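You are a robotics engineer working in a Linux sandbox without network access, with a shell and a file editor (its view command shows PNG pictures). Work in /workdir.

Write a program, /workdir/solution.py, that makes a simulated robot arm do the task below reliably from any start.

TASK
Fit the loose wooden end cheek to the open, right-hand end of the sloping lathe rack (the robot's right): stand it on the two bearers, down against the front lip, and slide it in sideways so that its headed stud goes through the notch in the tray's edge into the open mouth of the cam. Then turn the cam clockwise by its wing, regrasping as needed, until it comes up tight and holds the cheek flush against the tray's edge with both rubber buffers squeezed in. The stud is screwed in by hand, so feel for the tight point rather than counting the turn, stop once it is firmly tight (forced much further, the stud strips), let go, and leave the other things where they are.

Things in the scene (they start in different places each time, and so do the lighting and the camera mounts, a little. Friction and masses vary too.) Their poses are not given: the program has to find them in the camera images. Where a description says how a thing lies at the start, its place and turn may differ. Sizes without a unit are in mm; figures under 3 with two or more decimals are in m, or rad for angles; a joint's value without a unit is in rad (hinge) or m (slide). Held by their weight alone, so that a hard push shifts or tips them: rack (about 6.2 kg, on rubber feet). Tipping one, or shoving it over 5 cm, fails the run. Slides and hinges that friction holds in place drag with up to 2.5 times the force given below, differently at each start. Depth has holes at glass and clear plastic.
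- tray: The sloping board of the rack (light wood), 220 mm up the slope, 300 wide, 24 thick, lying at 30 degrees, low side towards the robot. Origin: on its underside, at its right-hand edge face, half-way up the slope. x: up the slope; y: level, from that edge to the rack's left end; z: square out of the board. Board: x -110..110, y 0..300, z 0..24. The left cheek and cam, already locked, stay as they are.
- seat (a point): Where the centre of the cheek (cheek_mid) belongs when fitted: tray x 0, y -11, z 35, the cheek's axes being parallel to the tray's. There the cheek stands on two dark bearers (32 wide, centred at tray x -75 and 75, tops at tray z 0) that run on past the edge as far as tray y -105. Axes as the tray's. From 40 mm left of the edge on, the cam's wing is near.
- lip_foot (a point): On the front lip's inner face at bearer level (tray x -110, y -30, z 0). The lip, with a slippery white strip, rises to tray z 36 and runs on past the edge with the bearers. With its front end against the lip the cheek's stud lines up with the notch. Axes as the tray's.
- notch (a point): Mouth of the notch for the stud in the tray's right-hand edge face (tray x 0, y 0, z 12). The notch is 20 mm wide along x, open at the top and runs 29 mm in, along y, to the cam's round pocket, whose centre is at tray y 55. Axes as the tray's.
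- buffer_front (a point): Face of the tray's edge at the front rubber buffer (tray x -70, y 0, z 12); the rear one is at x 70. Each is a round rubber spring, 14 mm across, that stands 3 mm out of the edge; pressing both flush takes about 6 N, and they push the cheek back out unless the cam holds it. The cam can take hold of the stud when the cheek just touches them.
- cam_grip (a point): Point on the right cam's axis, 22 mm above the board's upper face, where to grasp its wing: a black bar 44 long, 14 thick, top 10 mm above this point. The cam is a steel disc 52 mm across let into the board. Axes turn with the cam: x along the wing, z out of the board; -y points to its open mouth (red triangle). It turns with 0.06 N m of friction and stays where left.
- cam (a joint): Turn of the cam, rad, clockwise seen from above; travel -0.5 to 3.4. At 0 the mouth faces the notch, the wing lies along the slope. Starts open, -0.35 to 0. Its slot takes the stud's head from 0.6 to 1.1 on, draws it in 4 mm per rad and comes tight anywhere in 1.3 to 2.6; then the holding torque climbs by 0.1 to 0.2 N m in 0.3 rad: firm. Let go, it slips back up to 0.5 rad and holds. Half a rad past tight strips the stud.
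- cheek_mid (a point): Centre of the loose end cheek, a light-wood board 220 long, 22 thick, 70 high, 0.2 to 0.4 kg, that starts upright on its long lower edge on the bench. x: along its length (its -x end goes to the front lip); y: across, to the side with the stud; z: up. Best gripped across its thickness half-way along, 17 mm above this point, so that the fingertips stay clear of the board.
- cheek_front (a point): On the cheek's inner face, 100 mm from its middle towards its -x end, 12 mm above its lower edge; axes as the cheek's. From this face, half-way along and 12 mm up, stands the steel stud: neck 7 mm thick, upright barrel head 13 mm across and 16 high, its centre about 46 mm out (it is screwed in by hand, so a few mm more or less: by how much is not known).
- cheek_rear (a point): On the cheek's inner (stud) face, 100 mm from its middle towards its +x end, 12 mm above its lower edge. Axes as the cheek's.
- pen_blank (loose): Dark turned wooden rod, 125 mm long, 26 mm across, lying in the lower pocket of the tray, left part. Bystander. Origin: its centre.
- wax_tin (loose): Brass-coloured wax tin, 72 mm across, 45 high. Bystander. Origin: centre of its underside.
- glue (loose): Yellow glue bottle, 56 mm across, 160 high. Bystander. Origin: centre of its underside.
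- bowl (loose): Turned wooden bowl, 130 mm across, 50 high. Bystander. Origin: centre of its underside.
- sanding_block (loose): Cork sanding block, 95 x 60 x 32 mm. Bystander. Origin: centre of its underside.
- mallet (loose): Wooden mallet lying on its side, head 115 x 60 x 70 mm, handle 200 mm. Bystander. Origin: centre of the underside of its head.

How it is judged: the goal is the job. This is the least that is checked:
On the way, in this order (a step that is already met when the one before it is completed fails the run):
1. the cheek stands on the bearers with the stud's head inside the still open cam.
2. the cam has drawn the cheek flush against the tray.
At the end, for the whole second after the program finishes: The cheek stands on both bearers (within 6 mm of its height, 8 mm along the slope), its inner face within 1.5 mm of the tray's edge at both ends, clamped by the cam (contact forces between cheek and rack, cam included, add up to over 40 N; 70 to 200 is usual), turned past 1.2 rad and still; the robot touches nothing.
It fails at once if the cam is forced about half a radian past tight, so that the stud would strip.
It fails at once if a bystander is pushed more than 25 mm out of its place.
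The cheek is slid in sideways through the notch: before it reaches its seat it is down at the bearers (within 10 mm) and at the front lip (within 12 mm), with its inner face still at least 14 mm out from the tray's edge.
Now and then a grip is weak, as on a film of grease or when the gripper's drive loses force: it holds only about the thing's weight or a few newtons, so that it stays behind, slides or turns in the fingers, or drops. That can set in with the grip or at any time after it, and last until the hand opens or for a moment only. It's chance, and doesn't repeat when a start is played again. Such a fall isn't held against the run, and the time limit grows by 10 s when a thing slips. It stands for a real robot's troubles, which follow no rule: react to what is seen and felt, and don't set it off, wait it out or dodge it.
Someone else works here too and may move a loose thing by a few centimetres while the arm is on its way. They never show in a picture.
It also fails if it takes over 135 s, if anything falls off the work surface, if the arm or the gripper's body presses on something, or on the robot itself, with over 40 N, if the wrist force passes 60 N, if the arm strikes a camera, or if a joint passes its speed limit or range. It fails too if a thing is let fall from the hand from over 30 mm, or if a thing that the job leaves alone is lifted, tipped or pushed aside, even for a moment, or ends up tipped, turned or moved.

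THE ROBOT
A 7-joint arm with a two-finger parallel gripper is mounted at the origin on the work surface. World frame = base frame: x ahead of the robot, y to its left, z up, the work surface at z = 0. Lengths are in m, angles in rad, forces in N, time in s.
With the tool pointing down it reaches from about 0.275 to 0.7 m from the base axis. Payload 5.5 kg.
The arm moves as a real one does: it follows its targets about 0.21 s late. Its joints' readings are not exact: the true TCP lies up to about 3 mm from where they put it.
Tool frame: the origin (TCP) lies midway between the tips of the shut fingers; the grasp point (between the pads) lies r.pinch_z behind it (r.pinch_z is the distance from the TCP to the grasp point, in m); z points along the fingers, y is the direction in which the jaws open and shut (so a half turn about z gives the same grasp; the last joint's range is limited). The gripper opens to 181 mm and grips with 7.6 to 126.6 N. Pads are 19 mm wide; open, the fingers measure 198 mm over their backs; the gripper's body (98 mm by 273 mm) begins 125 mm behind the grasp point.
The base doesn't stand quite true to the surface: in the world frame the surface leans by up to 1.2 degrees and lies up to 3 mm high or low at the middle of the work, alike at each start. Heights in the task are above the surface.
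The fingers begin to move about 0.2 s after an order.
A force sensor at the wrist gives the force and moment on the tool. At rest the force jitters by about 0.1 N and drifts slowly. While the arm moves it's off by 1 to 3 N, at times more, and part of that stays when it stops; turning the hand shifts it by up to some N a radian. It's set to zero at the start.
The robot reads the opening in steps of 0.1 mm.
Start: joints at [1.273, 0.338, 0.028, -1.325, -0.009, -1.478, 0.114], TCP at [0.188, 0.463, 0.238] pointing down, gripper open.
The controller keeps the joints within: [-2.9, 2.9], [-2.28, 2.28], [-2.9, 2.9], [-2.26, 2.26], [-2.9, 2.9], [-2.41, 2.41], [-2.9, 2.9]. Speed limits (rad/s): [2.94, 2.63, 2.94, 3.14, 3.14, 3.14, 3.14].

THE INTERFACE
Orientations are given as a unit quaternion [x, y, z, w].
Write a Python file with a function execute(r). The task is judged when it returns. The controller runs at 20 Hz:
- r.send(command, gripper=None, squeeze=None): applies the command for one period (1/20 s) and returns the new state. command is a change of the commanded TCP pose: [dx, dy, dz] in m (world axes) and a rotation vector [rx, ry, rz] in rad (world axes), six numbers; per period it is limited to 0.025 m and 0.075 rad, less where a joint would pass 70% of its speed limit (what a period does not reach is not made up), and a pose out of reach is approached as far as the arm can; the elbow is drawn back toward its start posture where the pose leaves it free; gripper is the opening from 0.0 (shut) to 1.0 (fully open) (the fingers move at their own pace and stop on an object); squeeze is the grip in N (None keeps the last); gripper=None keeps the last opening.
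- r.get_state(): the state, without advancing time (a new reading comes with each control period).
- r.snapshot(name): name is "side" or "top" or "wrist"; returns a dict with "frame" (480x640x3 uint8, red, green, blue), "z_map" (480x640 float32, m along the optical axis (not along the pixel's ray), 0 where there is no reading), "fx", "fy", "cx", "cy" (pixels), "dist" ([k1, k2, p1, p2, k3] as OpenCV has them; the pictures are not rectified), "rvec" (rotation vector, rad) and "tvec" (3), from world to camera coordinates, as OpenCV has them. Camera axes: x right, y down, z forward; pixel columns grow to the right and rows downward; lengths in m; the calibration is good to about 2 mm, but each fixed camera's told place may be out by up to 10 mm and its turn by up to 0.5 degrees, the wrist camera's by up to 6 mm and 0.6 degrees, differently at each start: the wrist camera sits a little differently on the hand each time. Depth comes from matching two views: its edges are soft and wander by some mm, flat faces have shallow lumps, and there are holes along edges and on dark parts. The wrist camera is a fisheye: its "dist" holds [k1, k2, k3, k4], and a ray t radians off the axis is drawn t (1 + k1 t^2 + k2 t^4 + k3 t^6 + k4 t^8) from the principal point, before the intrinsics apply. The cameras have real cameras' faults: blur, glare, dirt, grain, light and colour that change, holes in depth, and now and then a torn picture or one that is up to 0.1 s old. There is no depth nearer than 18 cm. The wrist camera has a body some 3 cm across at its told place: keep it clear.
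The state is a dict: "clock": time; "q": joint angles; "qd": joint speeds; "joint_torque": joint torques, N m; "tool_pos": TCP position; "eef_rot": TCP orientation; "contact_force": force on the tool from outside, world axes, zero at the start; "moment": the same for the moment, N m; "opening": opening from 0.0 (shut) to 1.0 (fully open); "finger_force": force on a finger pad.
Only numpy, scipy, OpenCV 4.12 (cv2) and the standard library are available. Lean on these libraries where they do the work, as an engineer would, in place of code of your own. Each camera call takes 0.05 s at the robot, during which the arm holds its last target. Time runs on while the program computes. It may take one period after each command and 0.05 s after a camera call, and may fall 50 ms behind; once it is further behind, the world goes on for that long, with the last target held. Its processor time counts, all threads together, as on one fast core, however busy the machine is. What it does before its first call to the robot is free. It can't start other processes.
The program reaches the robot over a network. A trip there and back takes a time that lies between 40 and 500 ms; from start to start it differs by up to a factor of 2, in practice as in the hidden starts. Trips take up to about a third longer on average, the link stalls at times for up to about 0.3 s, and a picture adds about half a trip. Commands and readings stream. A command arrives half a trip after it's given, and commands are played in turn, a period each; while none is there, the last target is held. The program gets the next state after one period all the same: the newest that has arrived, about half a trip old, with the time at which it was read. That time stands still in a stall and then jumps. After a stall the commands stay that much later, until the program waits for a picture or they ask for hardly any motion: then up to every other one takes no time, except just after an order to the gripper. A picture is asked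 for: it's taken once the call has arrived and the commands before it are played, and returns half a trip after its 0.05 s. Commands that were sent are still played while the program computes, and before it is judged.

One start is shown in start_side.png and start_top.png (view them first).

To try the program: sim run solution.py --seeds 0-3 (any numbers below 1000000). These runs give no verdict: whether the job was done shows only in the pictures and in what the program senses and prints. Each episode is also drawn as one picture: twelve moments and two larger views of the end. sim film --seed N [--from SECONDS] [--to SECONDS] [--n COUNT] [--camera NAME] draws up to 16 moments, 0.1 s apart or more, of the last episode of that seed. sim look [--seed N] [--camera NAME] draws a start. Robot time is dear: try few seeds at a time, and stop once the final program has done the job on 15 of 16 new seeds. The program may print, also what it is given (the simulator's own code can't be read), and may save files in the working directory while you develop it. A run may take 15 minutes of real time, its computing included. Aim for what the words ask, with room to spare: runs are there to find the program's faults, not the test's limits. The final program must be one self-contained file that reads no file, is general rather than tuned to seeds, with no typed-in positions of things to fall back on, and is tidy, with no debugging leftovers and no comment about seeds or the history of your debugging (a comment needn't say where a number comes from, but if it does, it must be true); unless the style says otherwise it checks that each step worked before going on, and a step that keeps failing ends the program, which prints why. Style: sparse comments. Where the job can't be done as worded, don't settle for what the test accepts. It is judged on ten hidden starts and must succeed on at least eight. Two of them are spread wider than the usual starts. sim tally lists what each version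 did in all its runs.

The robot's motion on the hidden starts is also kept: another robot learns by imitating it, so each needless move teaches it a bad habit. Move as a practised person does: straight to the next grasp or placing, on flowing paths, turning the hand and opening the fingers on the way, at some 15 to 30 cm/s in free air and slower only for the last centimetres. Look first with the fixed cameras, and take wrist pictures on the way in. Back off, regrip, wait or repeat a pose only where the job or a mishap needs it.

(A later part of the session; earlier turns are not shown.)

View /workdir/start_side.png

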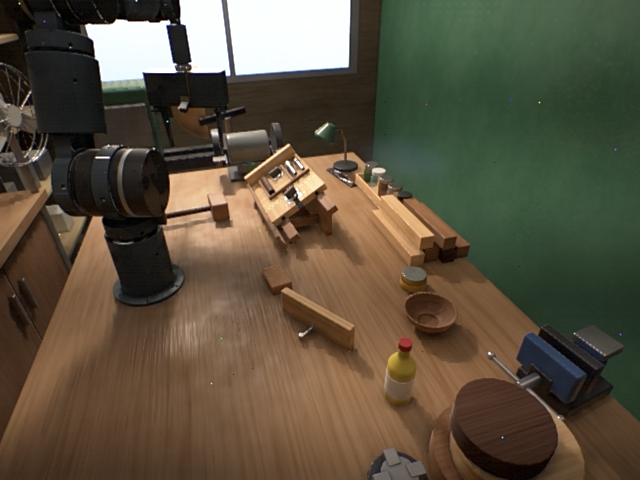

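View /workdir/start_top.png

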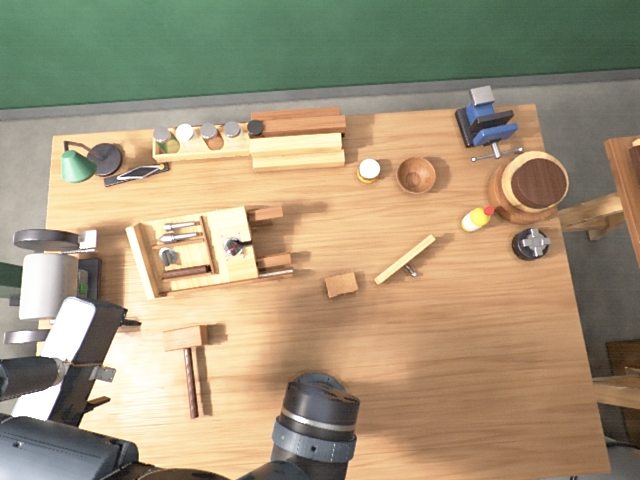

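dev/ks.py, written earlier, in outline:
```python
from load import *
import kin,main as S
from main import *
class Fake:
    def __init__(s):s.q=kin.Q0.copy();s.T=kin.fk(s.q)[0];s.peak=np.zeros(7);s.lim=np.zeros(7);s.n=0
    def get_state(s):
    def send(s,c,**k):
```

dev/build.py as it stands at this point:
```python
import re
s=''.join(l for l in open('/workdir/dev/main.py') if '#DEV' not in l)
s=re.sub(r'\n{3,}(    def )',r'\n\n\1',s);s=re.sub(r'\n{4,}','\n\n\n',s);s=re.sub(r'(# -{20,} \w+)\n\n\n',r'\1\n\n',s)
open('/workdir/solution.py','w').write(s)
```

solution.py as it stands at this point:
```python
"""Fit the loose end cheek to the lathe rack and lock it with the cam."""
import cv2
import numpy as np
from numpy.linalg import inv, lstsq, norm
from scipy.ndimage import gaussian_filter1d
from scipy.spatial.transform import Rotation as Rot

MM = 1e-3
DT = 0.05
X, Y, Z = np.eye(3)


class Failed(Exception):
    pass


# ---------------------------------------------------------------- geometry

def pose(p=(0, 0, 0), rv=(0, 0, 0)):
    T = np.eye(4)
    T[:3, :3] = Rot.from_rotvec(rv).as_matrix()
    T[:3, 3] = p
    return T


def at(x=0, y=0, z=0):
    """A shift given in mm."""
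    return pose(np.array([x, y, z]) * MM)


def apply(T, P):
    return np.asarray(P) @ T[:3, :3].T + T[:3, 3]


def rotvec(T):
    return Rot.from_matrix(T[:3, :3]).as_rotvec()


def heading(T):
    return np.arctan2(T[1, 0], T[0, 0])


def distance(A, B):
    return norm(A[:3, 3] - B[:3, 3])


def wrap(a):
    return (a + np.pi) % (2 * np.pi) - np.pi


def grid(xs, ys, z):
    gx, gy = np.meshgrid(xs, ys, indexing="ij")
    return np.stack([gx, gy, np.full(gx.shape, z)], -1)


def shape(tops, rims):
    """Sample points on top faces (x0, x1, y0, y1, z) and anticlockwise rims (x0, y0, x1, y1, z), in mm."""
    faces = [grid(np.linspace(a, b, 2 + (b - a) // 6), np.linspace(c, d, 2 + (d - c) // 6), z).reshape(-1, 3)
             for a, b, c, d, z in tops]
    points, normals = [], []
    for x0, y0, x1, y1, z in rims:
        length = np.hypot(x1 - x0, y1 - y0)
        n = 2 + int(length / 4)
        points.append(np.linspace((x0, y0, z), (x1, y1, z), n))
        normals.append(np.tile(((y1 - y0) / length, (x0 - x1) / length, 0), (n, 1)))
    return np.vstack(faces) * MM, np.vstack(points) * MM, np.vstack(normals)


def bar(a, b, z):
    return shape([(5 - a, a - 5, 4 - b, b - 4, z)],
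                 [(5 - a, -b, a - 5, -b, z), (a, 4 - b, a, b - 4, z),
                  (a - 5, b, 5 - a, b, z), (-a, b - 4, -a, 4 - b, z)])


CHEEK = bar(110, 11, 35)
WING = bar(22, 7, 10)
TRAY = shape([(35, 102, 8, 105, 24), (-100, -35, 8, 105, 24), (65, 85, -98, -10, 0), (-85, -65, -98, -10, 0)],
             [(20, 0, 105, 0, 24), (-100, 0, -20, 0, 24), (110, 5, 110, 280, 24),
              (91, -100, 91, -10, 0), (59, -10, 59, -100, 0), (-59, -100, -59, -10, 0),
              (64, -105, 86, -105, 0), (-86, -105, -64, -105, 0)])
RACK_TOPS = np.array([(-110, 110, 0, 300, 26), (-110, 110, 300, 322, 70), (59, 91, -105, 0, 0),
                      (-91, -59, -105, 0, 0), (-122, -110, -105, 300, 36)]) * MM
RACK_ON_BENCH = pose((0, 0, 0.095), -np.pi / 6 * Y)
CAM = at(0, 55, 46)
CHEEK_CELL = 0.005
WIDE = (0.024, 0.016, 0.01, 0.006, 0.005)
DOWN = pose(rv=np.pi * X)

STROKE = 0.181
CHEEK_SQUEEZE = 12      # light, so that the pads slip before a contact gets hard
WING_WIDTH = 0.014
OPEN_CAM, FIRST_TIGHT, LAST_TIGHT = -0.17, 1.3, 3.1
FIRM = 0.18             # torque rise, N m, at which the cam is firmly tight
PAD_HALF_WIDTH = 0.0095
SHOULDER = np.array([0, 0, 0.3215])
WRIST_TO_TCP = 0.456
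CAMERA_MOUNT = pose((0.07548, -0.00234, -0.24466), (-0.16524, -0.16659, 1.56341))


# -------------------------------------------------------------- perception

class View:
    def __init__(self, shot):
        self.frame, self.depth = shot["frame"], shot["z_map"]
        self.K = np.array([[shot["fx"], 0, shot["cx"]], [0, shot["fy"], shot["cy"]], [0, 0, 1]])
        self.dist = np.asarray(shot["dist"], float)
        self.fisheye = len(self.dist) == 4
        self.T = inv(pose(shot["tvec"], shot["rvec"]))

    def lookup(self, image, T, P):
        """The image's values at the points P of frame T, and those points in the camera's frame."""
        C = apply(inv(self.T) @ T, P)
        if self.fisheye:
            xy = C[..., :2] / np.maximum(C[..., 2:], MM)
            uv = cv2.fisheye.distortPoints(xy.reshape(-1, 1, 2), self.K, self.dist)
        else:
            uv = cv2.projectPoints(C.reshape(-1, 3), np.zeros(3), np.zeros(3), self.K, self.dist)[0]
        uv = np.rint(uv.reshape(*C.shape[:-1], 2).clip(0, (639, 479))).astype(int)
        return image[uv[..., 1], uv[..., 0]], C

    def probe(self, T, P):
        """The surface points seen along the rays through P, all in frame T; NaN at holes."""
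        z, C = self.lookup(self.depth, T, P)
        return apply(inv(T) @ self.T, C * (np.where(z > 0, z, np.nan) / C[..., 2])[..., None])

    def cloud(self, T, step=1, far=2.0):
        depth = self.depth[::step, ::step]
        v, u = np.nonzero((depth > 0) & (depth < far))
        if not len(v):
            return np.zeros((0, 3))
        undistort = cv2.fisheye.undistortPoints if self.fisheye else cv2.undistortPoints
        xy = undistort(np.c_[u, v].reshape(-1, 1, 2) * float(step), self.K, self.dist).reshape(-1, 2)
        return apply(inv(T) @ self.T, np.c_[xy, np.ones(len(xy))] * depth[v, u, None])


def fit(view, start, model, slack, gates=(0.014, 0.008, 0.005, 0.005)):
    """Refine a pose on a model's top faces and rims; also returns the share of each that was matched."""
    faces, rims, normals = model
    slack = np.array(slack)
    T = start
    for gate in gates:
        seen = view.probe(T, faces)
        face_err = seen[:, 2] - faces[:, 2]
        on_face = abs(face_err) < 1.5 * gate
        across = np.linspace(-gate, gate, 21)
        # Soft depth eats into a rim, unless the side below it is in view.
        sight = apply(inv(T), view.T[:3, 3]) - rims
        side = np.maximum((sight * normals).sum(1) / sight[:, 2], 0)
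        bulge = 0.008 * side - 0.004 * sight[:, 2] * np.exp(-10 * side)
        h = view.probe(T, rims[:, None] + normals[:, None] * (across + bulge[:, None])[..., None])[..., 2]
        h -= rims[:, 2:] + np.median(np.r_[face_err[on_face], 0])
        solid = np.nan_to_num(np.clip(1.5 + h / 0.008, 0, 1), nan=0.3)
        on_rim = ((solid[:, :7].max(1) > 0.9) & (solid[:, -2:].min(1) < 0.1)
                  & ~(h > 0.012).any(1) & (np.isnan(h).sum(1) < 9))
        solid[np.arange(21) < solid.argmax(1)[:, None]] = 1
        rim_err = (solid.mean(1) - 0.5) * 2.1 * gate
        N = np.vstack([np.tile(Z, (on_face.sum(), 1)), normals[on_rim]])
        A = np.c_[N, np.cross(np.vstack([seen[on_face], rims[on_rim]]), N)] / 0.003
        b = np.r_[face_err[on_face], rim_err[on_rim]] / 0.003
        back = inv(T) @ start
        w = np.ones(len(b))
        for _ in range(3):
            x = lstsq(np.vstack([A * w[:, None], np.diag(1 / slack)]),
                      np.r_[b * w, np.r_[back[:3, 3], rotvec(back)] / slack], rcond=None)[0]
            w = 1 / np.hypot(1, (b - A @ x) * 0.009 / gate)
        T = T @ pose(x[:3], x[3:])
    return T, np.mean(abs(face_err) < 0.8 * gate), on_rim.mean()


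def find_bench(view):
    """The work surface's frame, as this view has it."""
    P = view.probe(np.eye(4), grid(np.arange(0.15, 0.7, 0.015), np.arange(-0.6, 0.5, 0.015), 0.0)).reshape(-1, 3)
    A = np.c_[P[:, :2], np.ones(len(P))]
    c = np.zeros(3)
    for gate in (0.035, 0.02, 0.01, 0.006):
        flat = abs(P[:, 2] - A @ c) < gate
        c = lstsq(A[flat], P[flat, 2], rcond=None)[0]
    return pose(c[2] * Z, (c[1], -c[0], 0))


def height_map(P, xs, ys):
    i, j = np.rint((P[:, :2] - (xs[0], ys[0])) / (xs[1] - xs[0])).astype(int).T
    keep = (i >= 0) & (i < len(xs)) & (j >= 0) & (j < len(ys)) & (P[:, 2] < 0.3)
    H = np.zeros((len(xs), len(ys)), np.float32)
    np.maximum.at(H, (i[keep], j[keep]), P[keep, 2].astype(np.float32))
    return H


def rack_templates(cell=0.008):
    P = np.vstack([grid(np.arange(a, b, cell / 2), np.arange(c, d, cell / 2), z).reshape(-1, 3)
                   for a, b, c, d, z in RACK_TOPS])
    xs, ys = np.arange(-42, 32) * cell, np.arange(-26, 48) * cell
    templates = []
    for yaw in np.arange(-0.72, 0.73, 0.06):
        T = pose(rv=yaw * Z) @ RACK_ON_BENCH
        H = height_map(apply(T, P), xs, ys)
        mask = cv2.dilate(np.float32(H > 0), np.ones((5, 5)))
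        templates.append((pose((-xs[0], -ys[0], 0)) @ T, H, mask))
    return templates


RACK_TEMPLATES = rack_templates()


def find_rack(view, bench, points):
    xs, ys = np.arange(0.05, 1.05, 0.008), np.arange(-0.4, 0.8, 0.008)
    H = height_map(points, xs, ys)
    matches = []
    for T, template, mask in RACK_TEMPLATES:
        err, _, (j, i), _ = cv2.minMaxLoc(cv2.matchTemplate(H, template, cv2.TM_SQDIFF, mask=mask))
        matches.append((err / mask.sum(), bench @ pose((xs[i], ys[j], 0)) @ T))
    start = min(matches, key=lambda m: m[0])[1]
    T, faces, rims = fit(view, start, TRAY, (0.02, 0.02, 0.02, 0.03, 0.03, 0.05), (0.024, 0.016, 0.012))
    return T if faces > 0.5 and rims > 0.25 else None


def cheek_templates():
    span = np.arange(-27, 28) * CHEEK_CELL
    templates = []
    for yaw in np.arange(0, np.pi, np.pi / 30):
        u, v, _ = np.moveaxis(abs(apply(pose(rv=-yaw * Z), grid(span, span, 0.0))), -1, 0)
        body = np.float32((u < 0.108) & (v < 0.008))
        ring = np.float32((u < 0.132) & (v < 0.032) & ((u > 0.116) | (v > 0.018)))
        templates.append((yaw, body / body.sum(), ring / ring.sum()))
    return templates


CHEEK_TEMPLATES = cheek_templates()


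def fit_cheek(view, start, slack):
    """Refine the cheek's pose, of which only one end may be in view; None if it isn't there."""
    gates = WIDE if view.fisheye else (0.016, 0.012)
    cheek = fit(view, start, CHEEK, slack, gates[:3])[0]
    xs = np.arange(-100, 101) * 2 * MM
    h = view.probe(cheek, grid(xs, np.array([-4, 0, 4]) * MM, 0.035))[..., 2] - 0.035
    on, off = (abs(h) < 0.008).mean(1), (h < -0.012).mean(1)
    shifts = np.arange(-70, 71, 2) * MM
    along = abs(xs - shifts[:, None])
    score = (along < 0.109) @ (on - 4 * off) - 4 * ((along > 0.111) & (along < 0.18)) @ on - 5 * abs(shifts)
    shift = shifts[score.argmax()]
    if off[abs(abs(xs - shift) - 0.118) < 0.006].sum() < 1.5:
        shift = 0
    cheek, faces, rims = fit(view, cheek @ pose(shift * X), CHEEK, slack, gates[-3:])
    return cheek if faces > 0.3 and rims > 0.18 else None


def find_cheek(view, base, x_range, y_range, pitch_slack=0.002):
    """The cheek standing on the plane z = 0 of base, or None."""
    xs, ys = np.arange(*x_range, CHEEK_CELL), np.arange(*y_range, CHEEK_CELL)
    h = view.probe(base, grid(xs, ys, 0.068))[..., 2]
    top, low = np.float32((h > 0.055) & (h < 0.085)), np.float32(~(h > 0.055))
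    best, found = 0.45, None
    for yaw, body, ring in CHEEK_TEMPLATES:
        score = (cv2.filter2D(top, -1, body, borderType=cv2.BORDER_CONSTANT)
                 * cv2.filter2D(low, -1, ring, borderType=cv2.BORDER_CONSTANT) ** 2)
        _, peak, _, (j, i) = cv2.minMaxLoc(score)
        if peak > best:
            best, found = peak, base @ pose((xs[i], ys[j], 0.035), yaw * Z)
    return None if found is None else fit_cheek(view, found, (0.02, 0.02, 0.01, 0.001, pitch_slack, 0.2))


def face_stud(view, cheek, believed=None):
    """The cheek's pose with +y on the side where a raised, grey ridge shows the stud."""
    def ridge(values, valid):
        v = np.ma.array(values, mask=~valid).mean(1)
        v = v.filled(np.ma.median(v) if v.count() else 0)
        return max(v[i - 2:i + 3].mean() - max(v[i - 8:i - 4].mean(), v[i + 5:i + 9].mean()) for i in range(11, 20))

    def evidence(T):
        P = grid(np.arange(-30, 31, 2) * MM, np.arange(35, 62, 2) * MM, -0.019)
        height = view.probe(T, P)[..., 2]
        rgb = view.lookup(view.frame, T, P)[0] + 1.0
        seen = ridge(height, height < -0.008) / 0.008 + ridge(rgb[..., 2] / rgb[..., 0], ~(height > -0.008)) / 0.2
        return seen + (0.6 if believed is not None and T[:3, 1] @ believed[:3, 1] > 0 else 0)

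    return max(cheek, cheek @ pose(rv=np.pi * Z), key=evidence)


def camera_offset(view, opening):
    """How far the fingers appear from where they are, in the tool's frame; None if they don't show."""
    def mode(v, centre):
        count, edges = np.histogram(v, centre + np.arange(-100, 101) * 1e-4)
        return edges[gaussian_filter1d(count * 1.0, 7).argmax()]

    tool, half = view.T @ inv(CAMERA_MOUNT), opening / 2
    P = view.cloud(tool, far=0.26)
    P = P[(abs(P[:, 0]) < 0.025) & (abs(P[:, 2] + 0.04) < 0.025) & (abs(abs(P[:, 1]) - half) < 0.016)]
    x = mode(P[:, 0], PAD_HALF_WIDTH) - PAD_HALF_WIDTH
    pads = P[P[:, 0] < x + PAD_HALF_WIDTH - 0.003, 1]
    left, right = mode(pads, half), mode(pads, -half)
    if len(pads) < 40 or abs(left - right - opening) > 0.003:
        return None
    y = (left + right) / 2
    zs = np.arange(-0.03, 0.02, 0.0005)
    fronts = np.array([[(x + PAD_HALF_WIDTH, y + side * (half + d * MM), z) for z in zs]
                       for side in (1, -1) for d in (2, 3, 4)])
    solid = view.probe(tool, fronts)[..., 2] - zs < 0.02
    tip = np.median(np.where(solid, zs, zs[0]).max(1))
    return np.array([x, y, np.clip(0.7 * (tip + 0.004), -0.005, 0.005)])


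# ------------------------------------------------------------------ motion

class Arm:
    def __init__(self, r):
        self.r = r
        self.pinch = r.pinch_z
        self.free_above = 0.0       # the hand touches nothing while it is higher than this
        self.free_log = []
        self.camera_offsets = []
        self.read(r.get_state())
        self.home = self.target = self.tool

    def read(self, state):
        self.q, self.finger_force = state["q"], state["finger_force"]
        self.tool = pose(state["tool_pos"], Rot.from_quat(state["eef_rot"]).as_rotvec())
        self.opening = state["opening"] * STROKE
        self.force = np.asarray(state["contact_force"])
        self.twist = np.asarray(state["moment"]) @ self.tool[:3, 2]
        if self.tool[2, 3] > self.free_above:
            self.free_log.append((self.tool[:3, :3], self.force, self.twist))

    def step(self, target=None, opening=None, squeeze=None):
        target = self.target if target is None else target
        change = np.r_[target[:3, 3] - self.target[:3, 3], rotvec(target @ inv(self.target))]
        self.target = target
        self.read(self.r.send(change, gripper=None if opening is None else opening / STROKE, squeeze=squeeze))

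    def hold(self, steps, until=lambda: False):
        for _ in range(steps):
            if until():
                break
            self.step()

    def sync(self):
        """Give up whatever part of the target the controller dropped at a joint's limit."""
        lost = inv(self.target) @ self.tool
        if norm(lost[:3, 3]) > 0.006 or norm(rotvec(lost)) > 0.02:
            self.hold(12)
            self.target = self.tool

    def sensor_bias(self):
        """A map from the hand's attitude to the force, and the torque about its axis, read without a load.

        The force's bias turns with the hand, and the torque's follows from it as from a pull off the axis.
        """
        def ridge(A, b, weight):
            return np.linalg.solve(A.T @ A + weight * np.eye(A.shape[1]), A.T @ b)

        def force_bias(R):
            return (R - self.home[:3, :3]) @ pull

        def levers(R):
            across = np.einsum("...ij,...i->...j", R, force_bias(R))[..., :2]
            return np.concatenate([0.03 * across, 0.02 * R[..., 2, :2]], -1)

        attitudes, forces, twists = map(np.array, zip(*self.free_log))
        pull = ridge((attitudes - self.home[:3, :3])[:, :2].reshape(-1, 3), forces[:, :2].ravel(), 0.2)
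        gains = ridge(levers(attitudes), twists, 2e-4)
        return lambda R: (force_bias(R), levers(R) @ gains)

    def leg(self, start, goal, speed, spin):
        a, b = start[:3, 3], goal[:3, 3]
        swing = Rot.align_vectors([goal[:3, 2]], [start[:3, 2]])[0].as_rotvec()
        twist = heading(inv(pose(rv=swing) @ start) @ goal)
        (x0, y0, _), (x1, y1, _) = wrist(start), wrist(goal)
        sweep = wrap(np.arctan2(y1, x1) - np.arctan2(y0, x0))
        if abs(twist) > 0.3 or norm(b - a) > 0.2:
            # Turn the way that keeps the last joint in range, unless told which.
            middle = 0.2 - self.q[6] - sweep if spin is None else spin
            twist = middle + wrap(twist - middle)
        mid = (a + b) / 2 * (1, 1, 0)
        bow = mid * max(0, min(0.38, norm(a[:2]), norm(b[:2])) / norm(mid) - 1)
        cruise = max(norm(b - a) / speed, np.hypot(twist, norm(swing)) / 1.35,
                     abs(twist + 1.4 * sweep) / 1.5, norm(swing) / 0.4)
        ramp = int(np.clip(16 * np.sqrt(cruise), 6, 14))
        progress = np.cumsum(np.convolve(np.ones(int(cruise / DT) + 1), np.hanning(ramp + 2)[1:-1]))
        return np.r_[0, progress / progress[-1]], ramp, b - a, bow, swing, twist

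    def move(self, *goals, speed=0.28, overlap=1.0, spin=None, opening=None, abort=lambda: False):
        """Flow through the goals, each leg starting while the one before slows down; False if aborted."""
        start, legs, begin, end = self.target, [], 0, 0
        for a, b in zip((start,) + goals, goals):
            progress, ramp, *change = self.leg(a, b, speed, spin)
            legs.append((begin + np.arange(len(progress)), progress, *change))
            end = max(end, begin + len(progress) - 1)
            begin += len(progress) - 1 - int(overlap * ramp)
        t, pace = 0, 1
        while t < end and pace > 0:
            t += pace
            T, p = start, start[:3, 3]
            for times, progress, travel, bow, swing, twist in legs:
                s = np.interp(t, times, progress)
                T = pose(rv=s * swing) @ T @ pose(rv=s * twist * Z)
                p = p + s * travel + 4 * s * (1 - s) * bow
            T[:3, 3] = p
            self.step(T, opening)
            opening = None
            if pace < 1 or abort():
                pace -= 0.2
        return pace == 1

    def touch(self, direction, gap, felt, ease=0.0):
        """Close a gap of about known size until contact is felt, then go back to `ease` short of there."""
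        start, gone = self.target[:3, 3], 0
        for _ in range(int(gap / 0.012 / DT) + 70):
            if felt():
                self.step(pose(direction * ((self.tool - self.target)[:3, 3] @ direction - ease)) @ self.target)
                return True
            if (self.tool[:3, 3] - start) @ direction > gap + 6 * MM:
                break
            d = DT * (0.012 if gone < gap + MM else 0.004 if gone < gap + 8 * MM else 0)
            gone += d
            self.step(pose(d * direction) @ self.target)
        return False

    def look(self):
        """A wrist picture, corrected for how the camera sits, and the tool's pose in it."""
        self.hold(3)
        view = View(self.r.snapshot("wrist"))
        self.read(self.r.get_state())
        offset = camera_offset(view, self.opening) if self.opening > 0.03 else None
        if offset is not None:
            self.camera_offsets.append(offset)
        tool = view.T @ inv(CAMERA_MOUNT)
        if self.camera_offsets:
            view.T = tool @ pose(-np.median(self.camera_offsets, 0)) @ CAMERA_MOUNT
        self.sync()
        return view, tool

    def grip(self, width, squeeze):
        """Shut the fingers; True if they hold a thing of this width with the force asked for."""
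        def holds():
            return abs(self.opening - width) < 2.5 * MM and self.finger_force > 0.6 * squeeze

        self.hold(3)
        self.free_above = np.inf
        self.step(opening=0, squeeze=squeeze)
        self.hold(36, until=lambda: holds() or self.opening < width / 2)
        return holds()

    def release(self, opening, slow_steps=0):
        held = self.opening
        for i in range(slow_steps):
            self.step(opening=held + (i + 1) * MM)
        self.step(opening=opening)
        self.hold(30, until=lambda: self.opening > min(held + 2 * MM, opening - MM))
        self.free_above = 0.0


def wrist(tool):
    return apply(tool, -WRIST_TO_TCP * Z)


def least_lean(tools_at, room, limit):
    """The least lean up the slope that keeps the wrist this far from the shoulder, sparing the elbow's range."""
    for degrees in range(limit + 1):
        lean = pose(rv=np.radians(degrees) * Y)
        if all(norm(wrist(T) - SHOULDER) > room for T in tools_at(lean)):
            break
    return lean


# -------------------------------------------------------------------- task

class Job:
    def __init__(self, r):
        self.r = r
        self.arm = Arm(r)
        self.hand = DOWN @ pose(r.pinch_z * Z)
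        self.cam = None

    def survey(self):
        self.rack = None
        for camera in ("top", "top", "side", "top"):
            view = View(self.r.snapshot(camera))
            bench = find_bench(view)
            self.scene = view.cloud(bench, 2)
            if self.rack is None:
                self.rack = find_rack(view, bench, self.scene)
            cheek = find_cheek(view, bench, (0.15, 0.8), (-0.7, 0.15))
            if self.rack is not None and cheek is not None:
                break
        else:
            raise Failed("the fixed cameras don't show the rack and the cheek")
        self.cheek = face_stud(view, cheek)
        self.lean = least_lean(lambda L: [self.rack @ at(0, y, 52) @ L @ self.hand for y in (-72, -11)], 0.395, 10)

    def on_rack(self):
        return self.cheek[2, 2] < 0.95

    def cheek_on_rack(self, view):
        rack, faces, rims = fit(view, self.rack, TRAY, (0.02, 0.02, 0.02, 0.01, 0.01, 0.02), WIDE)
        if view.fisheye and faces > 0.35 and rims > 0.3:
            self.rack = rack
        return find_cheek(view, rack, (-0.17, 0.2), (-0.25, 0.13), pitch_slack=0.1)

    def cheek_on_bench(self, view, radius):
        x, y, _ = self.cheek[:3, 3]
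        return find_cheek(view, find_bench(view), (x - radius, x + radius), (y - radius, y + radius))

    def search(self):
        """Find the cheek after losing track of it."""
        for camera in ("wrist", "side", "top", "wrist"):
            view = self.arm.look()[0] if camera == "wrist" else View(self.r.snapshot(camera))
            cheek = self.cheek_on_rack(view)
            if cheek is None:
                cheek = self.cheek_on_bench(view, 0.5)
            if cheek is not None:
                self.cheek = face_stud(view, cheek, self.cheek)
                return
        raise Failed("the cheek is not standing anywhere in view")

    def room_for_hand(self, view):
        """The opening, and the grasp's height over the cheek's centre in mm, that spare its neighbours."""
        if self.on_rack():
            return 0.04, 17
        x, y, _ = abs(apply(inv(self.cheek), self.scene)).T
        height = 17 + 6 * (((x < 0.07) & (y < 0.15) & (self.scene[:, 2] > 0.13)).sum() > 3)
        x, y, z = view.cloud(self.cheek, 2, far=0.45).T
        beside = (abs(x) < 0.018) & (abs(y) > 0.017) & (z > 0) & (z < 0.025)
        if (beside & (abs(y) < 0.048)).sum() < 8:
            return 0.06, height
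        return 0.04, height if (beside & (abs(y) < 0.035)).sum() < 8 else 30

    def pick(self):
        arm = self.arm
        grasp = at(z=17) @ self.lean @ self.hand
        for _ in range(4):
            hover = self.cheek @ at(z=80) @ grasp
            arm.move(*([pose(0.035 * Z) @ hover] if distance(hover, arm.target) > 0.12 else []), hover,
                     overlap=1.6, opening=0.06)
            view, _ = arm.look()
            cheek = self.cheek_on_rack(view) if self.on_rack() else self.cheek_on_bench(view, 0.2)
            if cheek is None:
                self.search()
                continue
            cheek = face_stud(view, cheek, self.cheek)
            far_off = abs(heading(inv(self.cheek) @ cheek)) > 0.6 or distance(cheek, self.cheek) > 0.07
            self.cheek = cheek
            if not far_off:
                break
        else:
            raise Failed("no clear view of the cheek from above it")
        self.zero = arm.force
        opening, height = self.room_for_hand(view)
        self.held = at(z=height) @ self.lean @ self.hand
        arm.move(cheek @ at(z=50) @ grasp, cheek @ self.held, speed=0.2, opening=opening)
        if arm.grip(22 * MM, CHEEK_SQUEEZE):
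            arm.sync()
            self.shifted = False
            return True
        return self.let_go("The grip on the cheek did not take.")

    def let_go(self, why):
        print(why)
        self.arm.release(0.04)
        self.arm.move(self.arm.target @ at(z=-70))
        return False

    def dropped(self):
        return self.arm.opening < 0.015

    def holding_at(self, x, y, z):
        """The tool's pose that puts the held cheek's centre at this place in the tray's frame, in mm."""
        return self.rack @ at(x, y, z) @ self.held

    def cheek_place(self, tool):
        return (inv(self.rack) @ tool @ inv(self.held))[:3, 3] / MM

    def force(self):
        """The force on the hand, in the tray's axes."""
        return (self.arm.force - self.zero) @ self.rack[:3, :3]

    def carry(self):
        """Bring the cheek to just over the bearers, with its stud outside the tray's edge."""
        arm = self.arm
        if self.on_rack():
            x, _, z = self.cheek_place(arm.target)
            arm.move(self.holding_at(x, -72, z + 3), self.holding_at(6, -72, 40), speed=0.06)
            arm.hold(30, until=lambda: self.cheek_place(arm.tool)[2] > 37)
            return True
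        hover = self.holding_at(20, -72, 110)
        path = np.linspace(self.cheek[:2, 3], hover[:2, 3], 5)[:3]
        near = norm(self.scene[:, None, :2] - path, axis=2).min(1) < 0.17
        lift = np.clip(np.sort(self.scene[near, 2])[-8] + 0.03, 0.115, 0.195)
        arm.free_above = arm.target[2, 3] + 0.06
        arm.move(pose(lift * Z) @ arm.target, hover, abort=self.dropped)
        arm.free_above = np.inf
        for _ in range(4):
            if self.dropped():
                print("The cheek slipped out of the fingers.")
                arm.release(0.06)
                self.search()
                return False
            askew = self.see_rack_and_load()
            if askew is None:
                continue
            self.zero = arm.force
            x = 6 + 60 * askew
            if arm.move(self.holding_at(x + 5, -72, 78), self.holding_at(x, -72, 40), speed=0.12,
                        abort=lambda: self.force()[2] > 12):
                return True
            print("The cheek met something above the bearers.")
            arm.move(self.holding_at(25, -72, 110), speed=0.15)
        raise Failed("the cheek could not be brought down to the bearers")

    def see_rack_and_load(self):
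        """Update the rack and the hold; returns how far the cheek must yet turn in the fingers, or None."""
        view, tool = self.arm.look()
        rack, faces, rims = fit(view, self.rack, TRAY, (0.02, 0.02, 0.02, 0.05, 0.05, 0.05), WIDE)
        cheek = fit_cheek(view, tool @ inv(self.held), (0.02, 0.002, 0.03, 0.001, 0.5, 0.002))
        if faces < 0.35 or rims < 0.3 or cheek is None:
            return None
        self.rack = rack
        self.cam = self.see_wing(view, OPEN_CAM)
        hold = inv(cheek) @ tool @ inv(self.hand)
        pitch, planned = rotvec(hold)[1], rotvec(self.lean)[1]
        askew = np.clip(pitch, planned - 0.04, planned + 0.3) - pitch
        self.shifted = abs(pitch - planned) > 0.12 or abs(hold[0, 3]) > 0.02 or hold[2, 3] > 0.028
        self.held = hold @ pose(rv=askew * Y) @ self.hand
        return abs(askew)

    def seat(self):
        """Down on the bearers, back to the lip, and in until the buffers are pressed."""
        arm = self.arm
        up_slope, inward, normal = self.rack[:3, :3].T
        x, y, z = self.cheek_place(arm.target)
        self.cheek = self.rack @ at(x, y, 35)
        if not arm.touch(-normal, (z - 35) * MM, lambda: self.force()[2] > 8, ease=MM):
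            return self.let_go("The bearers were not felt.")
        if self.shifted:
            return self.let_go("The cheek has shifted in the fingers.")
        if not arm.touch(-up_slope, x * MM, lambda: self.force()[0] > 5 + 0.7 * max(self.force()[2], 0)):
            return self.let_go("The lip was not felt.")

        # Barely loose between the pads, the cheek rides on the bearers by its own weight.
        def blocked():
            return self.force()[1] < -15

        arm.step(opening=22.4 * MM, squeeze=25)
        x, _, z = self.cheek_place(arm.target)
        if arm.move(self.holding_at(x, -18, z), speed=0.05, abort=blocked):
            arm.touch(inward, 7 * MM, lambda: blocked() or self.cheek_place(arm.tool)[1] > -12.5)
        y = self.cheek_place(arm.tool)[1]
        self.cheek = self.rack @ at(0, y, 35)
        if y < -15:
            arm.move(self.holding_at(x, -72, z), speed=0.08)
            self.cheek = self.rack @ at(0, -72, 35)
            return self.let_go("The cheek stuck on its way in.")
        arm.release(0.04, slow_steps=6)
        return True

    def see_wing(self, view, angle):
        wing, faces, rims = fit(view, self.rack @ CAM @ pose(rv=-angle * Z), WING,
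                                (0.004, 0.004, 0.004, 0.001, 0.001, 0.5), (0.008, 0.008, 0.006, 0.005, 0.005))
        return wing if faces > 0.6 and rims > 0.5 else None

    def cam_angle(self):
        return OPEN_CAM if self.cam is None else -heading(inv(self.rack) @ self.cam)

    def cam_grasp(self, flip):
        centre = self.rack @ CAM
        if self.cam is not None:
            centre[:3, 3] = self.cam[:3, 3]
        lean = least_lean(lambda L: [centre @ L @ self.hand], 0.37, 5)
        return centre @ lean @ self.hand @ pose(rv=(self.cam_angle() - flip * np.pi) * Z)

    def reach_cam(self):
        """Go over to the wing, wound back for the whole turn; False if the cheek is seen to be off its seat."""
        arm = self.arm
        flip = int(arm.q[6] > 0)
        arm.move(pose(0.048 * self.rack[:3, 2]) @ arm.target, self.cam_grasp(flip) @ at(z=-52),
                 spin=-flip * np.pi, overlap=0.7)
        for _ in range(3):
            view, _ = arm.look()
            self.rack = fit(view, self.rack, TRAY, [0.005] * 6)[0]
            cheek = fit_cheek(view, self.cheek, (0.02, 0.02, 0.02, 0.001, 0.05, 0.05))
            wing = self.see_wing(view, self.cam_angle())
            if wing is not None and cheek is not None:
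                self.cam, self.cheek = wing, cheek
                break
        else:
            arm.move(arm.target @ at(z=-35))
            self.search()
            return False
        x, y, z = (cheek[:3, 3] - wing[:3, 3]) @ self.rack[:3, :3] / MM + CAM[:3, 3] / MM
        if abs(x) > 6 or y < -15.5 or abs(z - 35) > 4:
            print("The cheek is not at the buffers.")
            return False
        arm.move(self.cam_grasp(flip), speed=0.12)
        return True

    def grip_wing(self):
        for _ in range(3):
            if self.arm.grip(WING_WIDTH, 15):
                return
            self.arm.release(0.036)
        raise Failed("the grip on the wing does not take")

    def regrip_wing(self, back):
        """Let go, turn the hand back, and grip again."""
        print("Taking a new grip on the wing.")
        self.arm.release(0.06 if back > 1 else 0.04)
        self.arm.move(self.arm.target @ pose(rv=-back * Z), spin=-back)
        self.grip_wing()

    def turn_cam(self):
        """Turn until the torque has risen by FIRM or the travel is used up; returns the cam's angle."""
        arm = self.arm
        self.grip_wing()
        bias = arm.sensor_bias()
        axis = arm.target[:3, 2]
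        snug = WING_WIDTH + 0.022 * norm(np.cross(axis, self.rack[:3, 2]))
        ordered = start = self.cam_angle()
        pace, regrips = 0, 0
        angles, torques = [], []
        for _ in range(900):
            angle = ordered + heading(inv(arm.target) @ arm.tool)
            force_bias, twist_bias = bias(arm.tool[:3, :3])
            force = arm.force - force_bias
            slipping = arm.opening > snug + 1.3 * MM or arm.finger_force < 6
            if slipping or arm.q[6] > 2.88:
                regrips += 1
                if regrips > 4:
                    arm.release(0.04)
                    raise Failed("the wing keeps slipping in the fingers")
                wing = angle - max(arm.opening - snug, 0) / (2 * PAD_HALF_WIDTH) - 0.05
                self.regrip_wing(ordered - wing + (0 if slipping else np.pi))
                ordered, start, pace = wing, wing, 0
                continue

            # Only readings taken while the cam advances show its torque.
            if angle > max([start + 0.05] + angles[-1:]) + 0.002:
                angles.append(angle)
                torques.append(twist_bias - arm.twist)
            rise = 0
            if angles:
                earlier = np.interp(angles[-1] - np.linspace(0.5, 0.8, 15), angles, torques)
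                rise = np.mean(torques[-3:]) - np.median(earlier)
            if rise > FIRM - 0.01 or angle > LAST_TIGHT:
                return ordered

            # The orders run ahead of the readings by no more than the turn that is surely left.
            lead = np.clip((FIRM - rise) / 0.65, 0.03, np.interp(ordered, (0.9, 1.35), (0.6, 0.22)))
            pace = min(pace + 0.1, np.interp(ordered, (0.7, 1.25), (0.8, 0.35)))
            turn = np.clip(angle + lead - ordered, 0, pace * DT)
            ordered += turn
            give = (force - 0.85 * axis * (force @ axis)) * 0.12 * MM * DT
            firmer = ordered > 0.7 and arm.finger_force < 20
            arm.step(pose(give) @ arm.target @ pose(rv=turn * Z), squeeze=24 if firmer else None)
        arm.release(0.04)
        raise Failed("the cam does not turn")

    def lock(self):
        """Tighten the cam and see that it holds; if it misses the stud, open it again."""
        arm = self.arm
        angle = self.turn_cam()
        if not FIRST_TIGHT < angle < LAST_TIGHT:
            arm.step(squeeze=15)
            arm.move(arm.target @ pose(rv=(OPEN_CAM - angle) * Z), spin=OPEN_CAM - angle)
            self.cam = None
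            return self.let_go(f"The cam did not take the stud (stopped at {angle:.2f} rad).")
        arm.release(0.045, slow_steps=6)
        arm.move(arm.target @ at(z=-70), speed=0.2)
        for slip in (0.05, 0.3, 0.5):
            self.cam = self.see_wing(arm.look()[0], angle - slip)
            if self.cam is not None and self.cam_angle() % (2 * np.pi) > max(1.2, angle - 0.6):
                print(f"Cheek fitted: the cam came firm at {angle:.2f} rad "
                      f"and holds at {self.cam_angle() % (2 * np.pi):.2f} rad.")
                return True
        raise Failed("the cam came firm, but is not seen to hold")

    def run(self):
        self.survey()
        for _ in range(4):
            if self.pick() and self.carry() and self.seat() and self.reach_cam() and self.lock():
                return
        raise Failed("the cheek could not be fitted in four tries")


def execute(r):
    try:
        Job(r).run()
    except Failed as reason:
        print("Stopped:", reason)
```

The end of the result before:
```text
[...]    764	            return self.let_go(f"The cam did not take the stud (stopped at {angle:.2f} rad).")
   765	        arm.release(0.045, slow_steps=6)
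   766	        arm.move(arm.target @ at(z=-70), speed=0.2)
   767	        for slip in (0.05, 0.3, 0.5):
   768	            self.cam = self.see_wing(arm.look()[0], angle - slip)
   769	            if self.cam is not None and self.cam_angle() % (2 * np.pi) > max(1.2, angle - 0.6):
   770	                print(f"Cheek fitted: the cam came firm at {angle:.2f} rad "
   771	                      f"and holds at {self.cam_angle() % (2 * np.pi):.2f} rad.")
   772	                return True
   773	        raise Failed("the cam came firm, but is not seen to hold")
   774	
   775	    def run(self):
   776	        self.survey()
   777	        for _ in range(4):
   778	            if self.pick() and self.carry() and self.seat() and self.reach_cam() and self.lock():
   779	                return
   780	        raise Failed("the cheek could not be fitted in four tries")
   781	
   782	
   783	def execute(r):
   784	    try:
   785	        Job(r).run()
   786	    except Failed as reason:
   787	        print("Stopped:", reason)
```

```bash
cd /workdir; python3 - <<'E'
s=open('dev/main.py').read()
def sub(a,b,new):
    global s
    i=s.index(a);j=s.index(b,i);s=s[:i]+new+s[j:]
def rep(a,b):
    global s
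    assert a in s,a
    s=s.replace(a,b)
sub("CAM = at(0, 55, 46)","# -------------------------------------------------------------- perception",'''CAM = at(0, 55, 46)
WING_WIDTH = 0.014
OPEN_CAM = -0.17        # middle of the cam's starting range
FIRST_TIGHT, LAST_TIGHT = 1.3, 3.1
FIRM = 0.18             # N m over the torque of drawing the cheek in

DOWN = pose(rv=np.pi * X)
STROKE = 0.181
PAD_HALF_WIDTH = 0.0095
CHEEK_SQUEEZE = 12      # light, so that the pads slip before a contact gets hard
SHOULDER = np.array([0, 0, 0.3215])
WRIST_TO_TCP = 0.456
WRIST_REACH = 0.765
CAMERA_MOUNT = pose((0.07548, -0.00234, -0.24466), (-0.16524, -0.16659, 1.56341))

CHEEK_CELL = 0.005
WIDE_GATES = (0.024, 0.016, 0.01, 0.006, 0.005)


''')
s=s.replace("WIDE if","WIDE_GATES if").replace(", WIDE)",", WIDE_GATES)")
rep('''    """Refine a pose on a model's top faces and rims; also returns the share of each that was matched."""''',
'''    """Refine a pose on a model's top faces and rims; also returns the share of each that was matched.

    slack is the expected error of start (3 shifts, 3 turns), and gates the search width of each pass.
    """''')
sub("def least_lean","# -------------------------------------------------------------------- task",'''def within_reach(tool):
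    """The pose, drawn in towards the base if the arm can't stretch to it."""
    x, y, z = wrist(tool) - SHOULDER
    share = min(1, np.sqrt(WRIST_REACH ** 2 - z ** 2) / np.hypot(x, y))
    return pose((share - 1) * np.array([x, y, 0])) @ tool


def least_lean(places, room, most_degrees):
    """The least lean up the slope that keeps the wrist this far from the shoulder, sparing the elbow's range."""
    for lean in np.radians(np.arange(most_degrees + 1)):
        if all(norm(wrist(T @ pose(rv=lean * Y) @ DOWN) - SHOULDER) > room for T in places):
            break
    print("lean", np.degrees(lean))  #DEV
    return lean


''')
rep("self.lean = least_lean(lambda L: [self.rack @ at(0, y, 52) @ L @ self.hand for y in (-72, -11)], 0.395, 10)","self.lean = least_lean([self.rack @ at(0, y, 41) for y in (-72, -11)], 0.395, 10)")
rep('''        lean = least_lean(lambda L: [centre @ L @ self.hand], 0.37, 5)
        return centre @ lean @ self.hand''','''        lean = least_lean([centre @ at(z=-11)], 0.37, 5)
        return centre @ pose(rv=lean * Y) @ self.hand''')
rep('''        self.cam = None

    def survey(self):
        self.rack = None
''','''        self.rack = self.cheek = self.cam = None
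        self.scene = None       # points of everything on the bench
        self.lean = 0           # the hand's tilt on the cheek that the rack's place calls for
        self.held = None        # the tool's pose in the held cheek's frame
        self.shifted = False
        self.zero = None

    def survey(self):
''')
rep('''    def pick(self):
        arm = self.arm
        grasp = at(z=17) @ self.lean @ self.hand
        for _ in range(4):
            hover = self.cheek @ at(z=80) @ grasp
            arm.move(*([pose(0.035 * Z) @ hover] if distance(hover, arm.target) > 0.12 else []), hover,
                     overlap=1.6, opening=0.06)
''','''    def cheek_grasp(self, height=17):
        """The tool's pose in the cheek's frame, leant as far as wanted and within reach."""
        for lean in np.linspace(self.lean, 0, 6):
            grasp = at(z=height) @ pose(rv=lean * Y) @ self.hand
            if norm(wrist(self.cheek @ at(z=120) @ grasp) - SHOULDER) < WRIST_REACH:
                break
        return grasp

    def pick(self):
        arm = self.arm
        for _ in range(4):
            hover = self.cheek @ at(z=80) @ self.cheek_grasp()
            way_in = [within_reach(pose(0.035 * Z) @ hover)] if distance(hover, arm.target) > 0.12 else []
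            arm.move(*way_in, hover, overlap=1.6, opening=0.06)
''')
rep('''        self.held = at(z=height) @ self.lean @ self.hand
        arm.move(cheek @ at(z=50) @ grasp, cheek @ self.held''','''        self.held = self.cheek_grasp(height)
        arm.move(cheek @ at(z=50) @ self.held, cheek @ self.held''')
rep("arm.move(pose(lift * Z) @ arm.target, hover,","arm.move(within_reach(pose(lift * Z) @ arm.target), hover,")
rep('''        pitch, planned = rotvec(hold)[1], rotvec(self.lean)[1]
        askew = np.clip(pitch, planned - 0.04, planned + 0.3) - pitch
        self.shifted = abs(pitch - planned) > 0.12''','''        pitch = rotvec(hold)[1]
        askew = np.clip(pitch, self.lean - 0.04, self.lean + 0.3) - pitch
        self.shifted = abs(pitch - self.lean) > 0.12''')
rep("abort=lambda: self.force()[2] > 12):","abort=lambda: self.force()[2] > 12 or self.dropped()):")
rep("The cheek met something above the bearers.","The way down to the bearers was cut short.")
sub("            wing = self.see_wing(view, self.cam_angle())","        print(\"cheek3\"",'''            wing = self.see_wing(view, self.cam_angle())
            if cheek is not None and wing is not None:
                break
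        if cheek is None:
            arm.move(arm.target @ at(z=-35))
            self.search()
            return False
        if wing is None:
            wing = self.rack @ CAM @ pose(rv=-self.cam_angle() * Z)
        self.cam, self.cheek = wing, cheek
        x, y, z = ((cheek[:3, 3] - wing[:3, 3]) @ self.rack[:3, :3] + CAM[:3, 3]) / MM
''')
rep('''        # Barely loose between the pads, the cheek rides on the bearers by its own weight.
        def blocked():
            return self.force()[1] < -15

''','''        def blocked():
            return self.force()[1] < -15

        # Barely loose between the pads, the cheek rides on the bearers by its own weight.
''')
open('dev/main.py','w').write(s)
E
python3 dev/build.py; sed -n '312,480p' solution.py; awk 'length>120' solution.py; python3 - <<'E'
import sys;sys.path.insert(0,'/workdir/dev')
from ks import *
import main;main.print=lambda *a:0
rng=np.random.default_rng(2);u=rng.uniform
for i in range(14):
    f=Fake();j=Job(f);a=j.arm;r,az=u(.62,.7),u(-.75,-.4);ca=az+u(-1,1)
    j.rack=pose((.5,.08,0))@RACK_ON_BENCH;j.cheek=C=pose((r*np.cos(az),r*np.sin(az),.035),ca*Z);j.lean=least_lean([j.rack@at(0,y,41) for y in(-72,-11)],.395,10);j.held=G=j.cheek_grasp()
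    h=C@at(z=80)@G;a.move(within_reach(pose(.035*Z)@h),h,overlap=1.6);a.move(C@at(z=50)@G,C@G,speed=.2);r0=f.rep()
    a.move(within_reach(pose(.19*Z)@a.target),j.holding_at(20,-72,110));print(round(r,2),np.degrees(rotvec(G@inv(j.hand))[1]).round(),r0,f.rep())
E
```

```text
    def __init__(self, r):
        self.r = r
        self.pinch = r.pinch_z
        self.free_above = 0.0       # the hand touches nothing while it is higher than this
        self.free_log = []
        self.camera_offsets = []
        self.read(r.get_state())
        self.home = self.target = self.tool

    def read(self, state):
        self.q, self.finger_force = state["q"], state["finger_force"]
        self.tool = pose(state["tool_pos"], Rot.from_quat(state["eef_rot"]).as_rotvec())
        self.opening = state["opening"] * STROKE
        self.force = np.asarray(state["contact_force"])
        self.twist = np.asarray(state["moment"]) @ self.tool[:3, 2]
        if self.tool[2, 3] > self.free_above:
            self.free_log.append((self.tool[:3, :3], self.force, self.twist))

    def step(self, target=None, opening=None, squeeze=None):
        target = self.target if target is None else target
        change = np.r_[target[:3, 3] - self.target[:3, 3], rotvec(target @ inv(self.target))]
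        self.target = target
        self.read(self.r.send(change, gripper=None if opening is None else opening / STROKE, squeeze=squeeze))

    def hold(self, steps, until=lambda: False):
        for _ in range(steps):
            if until():
                break
            self.step()

    def sync(self):
        """Give up whatever part of the target the controller dropped at a joint's limit."""
        lost = inv(self.target) @ self.tool
        if norm(lost[:3, 3]) > 0.006 or norm(rotvec(lost)) > 0.02:
            self.hold(12)
            self.target = self.tool

    def sensor_bias(self):
        """A map from the hand's attitude to the force, and the torque about its axis, read without a load.

        The force's bias turns with the hand, and the torque's follows from it as from a pull off the axis.
        """
        def ridge(A, b, weight):
            return np.linalg.solve(A.T @ A + weight * np.eye(A.shape[1]), A.T @ b)

        def force_bias(R):
            return (R - self.home[:3, :3]) @ pull

        def levers(R):
            across = np.einsum("...ij,...i->...j", R, force_bias(R))[..., :2]
            return np.concatenate([0.03 * across, 0.02 * R[..., 2, :2]], -1)

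        attitudes, forces, twists = map(np.array, zip(*self.free_log))
        pull = ridge((attitudes - self.home[:3, :3])[:, :2].reshape(-1, 3), forces[:, :2].ravel(), 0.2)
        gains = ridge(levers(attitudes), twists, 2e-4)
        return lambda R: (force_bias(R), levers(R) @ gains)

    def leg(self, start, goal, speed, spin):
        a, b = start[:3, 3], goal[:3, 3]
        swing = Rot.align_vectors([goal[:3, 2]], [start[:3, 2]])[0].as_rotvec()
        twist = heading(inv(pose(rv=swing) @ start) @ goal)
        (x0, y0, _), (x1, y1, _) = wrist(start), wrist(goal)
        sweep = wrap(np.arctan2(y1, x1) - np.arctan2(y0, x0))
        if abs(twist) > 0.3 or norm(b - a) > 0.2:
            # Turn the way that keeps the last joint in range, unless told which.
            middle = 0.2 - self.q[6] - sweep if spin is None else spin
            twist = middle + wrap(twist - middle)
        mid = (a + b) / 2 * (1, 1, 0)
        bow = mid * max(0, min(0.38, norm(a[:2]), norm(b[:2])) / norm(mid) - 1)
        cruise = max(norm(b - a) / speed, np.hypot(twist, norm(swing)) / 1.35,
                     abs(twist + 1.4 * sweep) / 1.5, norm(swing) / 0.4)
        ramp = int(np.clip(16 * np.sqrt(cruise), 6, 14))
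        progress = np.cumsum(np.convolve(np.ones(int(cruise / DT) + 1), np.hanning(ramp + 2)[1:-1]))
        return np.r_[0, progress / progress[-1]], ramp, b - a, bow, swing, twist

    def move(self, *goals, speed=0.28, overlap=1.0, spin=None, opening=None, abort=lambda: False):
        """Flow through the goals, each leg starting while the one before slows down; False if aborted."""
        start, legs, begin, end = self.target, [], 0, 0
        for a, b in zip((start,) + goals, goals):
            progress, ramp, *change = self.leg(a, b, speed, spin)
            legs.append((begin + np.arange(len(progress)), progress, *change))
            end = max(end, begin + len(progress) - 1)
            begin += len(progress) - 1 - int(overlap * ramp)
        t, pace = 0, 1
        while t < end and pace > 0:
            t += pace
            T, p = start, start[:3, 3]
            for times, progress, travel, bow, swing, twist in legs:
                s = np.interp(t, times, progress)
                T = pose(rv=s * swing) @ T @ pose(rv=s * twist * Z)
                p = p + s * travel + 4 * s * (1 - s) * bow
            T[:3, 3] = p
            self.step(T, opening)
            opening = None
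            if pace < 1 or abort():
                pace -= 0.2
        return pace == 1

    def touch(self, direction, gap, felt, ease=0.0):
        """Close a gap of about known size until contact is felt, then go back to `ease` short of there."""
        start, gone = self.target[:3, 3], 0
        for _ in range(int(gap / 0.012 / DT) + 70):
            if felt():
                self.step(pose(direction * ((self.tool - self.target)[:3, 3] @ direction - ease)) @ self.target)
                return True
            if (self.tool[:3, 3] - start) @ direction > gap + 6 * MM:
                break
            d = DT * (0.012 if gone < gap + MM else 0.004 if gone < gap + 8 * MM else 0)
            gone += d
            self.step(pose(d * direction) @ self.target)
        return False

    def look(self):
        """A wrist picture, corrected for how the camera sits, and the tool's pose in it."""
        self.hold(3)
        view = View(self.r.snapshot("wrist"))
        self.read(self.r.get_state())
        offset = camera_offset(view, self.opening) if self.opening > 0.03 else None
        if offset is not None:
            self.camera_offsets.append(offset)
        tool = view.T @ inv(CAMERA_MOUNT)
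        if self.camera_offsets:
            view.T = tool @ pose(-np.median(self.camera_offsets, 0)) @ CAMERA_MOUNT
        self.sync()
        return view, tool

    def grip(self, width, squeeze):
        """Shut the fingers; True if they hold a thing of this width with the force asked for."""
        def holds():
            return abs(self.opening - width) < 2.5 * MM and self.finger_force > 0.6 * squeeze

        self.hold(3)
        self.free_above = np.inf
        self.step(opening=0, squeeze=squeeze)
        self.hold(36, until=lambda: holds() or self.opening < width / 2)
        return holds()

    def release(self, opening, slow_steps=0):
        held = self.opening
        for i in range(slow_steps):
            self.step(opening=held + (i + 1) * MM)
        self.step(opening=opening)
        self.hold(30, until=lambda: self.opening > min(held + 2 * MM, opening - MM))
        self.free_above = 0.0


def wrist(tool):
    return apply(tool, -WRIST_TO_TCP * Z)


def within_reach(tool):
    """The pose, drawn in towards the base if the arm can't stretch to it."""
    x, y, z = wrist(tool) - SHOULDER
    share = min(1, np.sqrt(WRIST_REACH ** 2 - z ** 2) / np.hypot(x, y))
    return pose((share - 1) * np.array([x, y, 0])) @ tool


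def least_lean(places, room, most_degrees):
    """The least lean up the slope that keeps the wrist this far from the shoulder, sparing the elbow's range."""
    for lean in np.radians(np.arange(most_degrees + 1)):
        if all(norm(wrist(T @ pose(rv=lean * Y) @ DOWN) - SHOULDER) > room for T in places):
            break
    return lean


# -------------------------------------------------------------------- task

class Job:
    def __init__(self, r):
0.64 10.0 4.6s pk 0.29(j4) q3 0.35 q4 1.63 q7 -0.47| 2.7s pk 0.41(j4) q3 0.12 q4 2.02 q7  0.24|
0.63 10.0 4.4s pk 0.29(j4) q3 0.35 q4 1.62 q7 -0.32| 2.7s pk 0.41(j4) q3 0.12 q4 2.01 q7  0.25|
0.64 10.0 4.7s pk 0.31(j4) q3 0.45 q4 1.67 q7  0.48| 2.8s pk 0.43(j4) q3 0.20 q4 2.05 q7  0.22|
0.67 4.0 4.7s pk 0.31(j4) q3 0.45 q4 1.69 q7  0.74| 2.6s pk 0.48(j4) q3 0.15 q4 2.18 q7  0.27|
0.65 6.0 4.5s pk 0.32(j4) q3 0.40 q4 1.66 q7  0.23| 2.6s pk 0.46(j4) q3 0.14 q4 2.12 q7  0.27|
0.67 4.0 4.5s pk 0.30(j4) q3 0.32 q4 1.60 q7 -0.25| 2.7s pk 0.44(j4) q3 0.15 q4 2.15 q7  0.32|
0.65 6.0 4.7s pk 0.29(j4) q3 0.44 q4 1.68 q7  0.36| 2.8s pk 0.43(j4) q3 0.17 q4 2.13 q7  0.25|
0.66 6.0 4.5s pk 0.30(j4) q3 0.32 q4 1.61 q7 -0.41| 2.7s pk 0.43(j4) q3 0.14 q4 2.10 q7  0.30|
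0.65 8.0 4.3s pk 0.32(j4) q3 0.35 q4 1.61 q7  0.14| 2.6s pk 0.44(j4) q3 0.15 q4 2.06 q7  0.26|
0.68 4.0 4.9s pk 0.30(j4) q3 0.49 q4 1.70 q7  0.83| 2.9s pk 0.43(j4) q3 0.22 q4 2.19 q7  0.24|
0.64 8.0 4.3s pk 0.29(j4) q3 0.33 q4 1.61 q7 -0.24| 2.7s pk 0.42(j4) q3 0.13 q4 2.05 q7  0.27|
0.69 2.0 4.7s pk 0.32(j4) q3 0.40 q4 1.66 q7  0.27| 2.6s pk 0.48(j4) q3 0.14 q4 2.22 q7  0.31|
0.66 6.0 4.6s pk 0.30(j4) q3 0.36 q4 1.66 q7 -0.58| 2.7s pk 0.43(j4) q3 0.13 q4 2.11 q7  0.29|
0.66 6.0 4.4s pk 0.30(j4) q3 0.34 q4 1.61 q7 -0.12| 2.7s pk 0.43(j4) q3 0.14 q4 2.11 q7  0.29|
```

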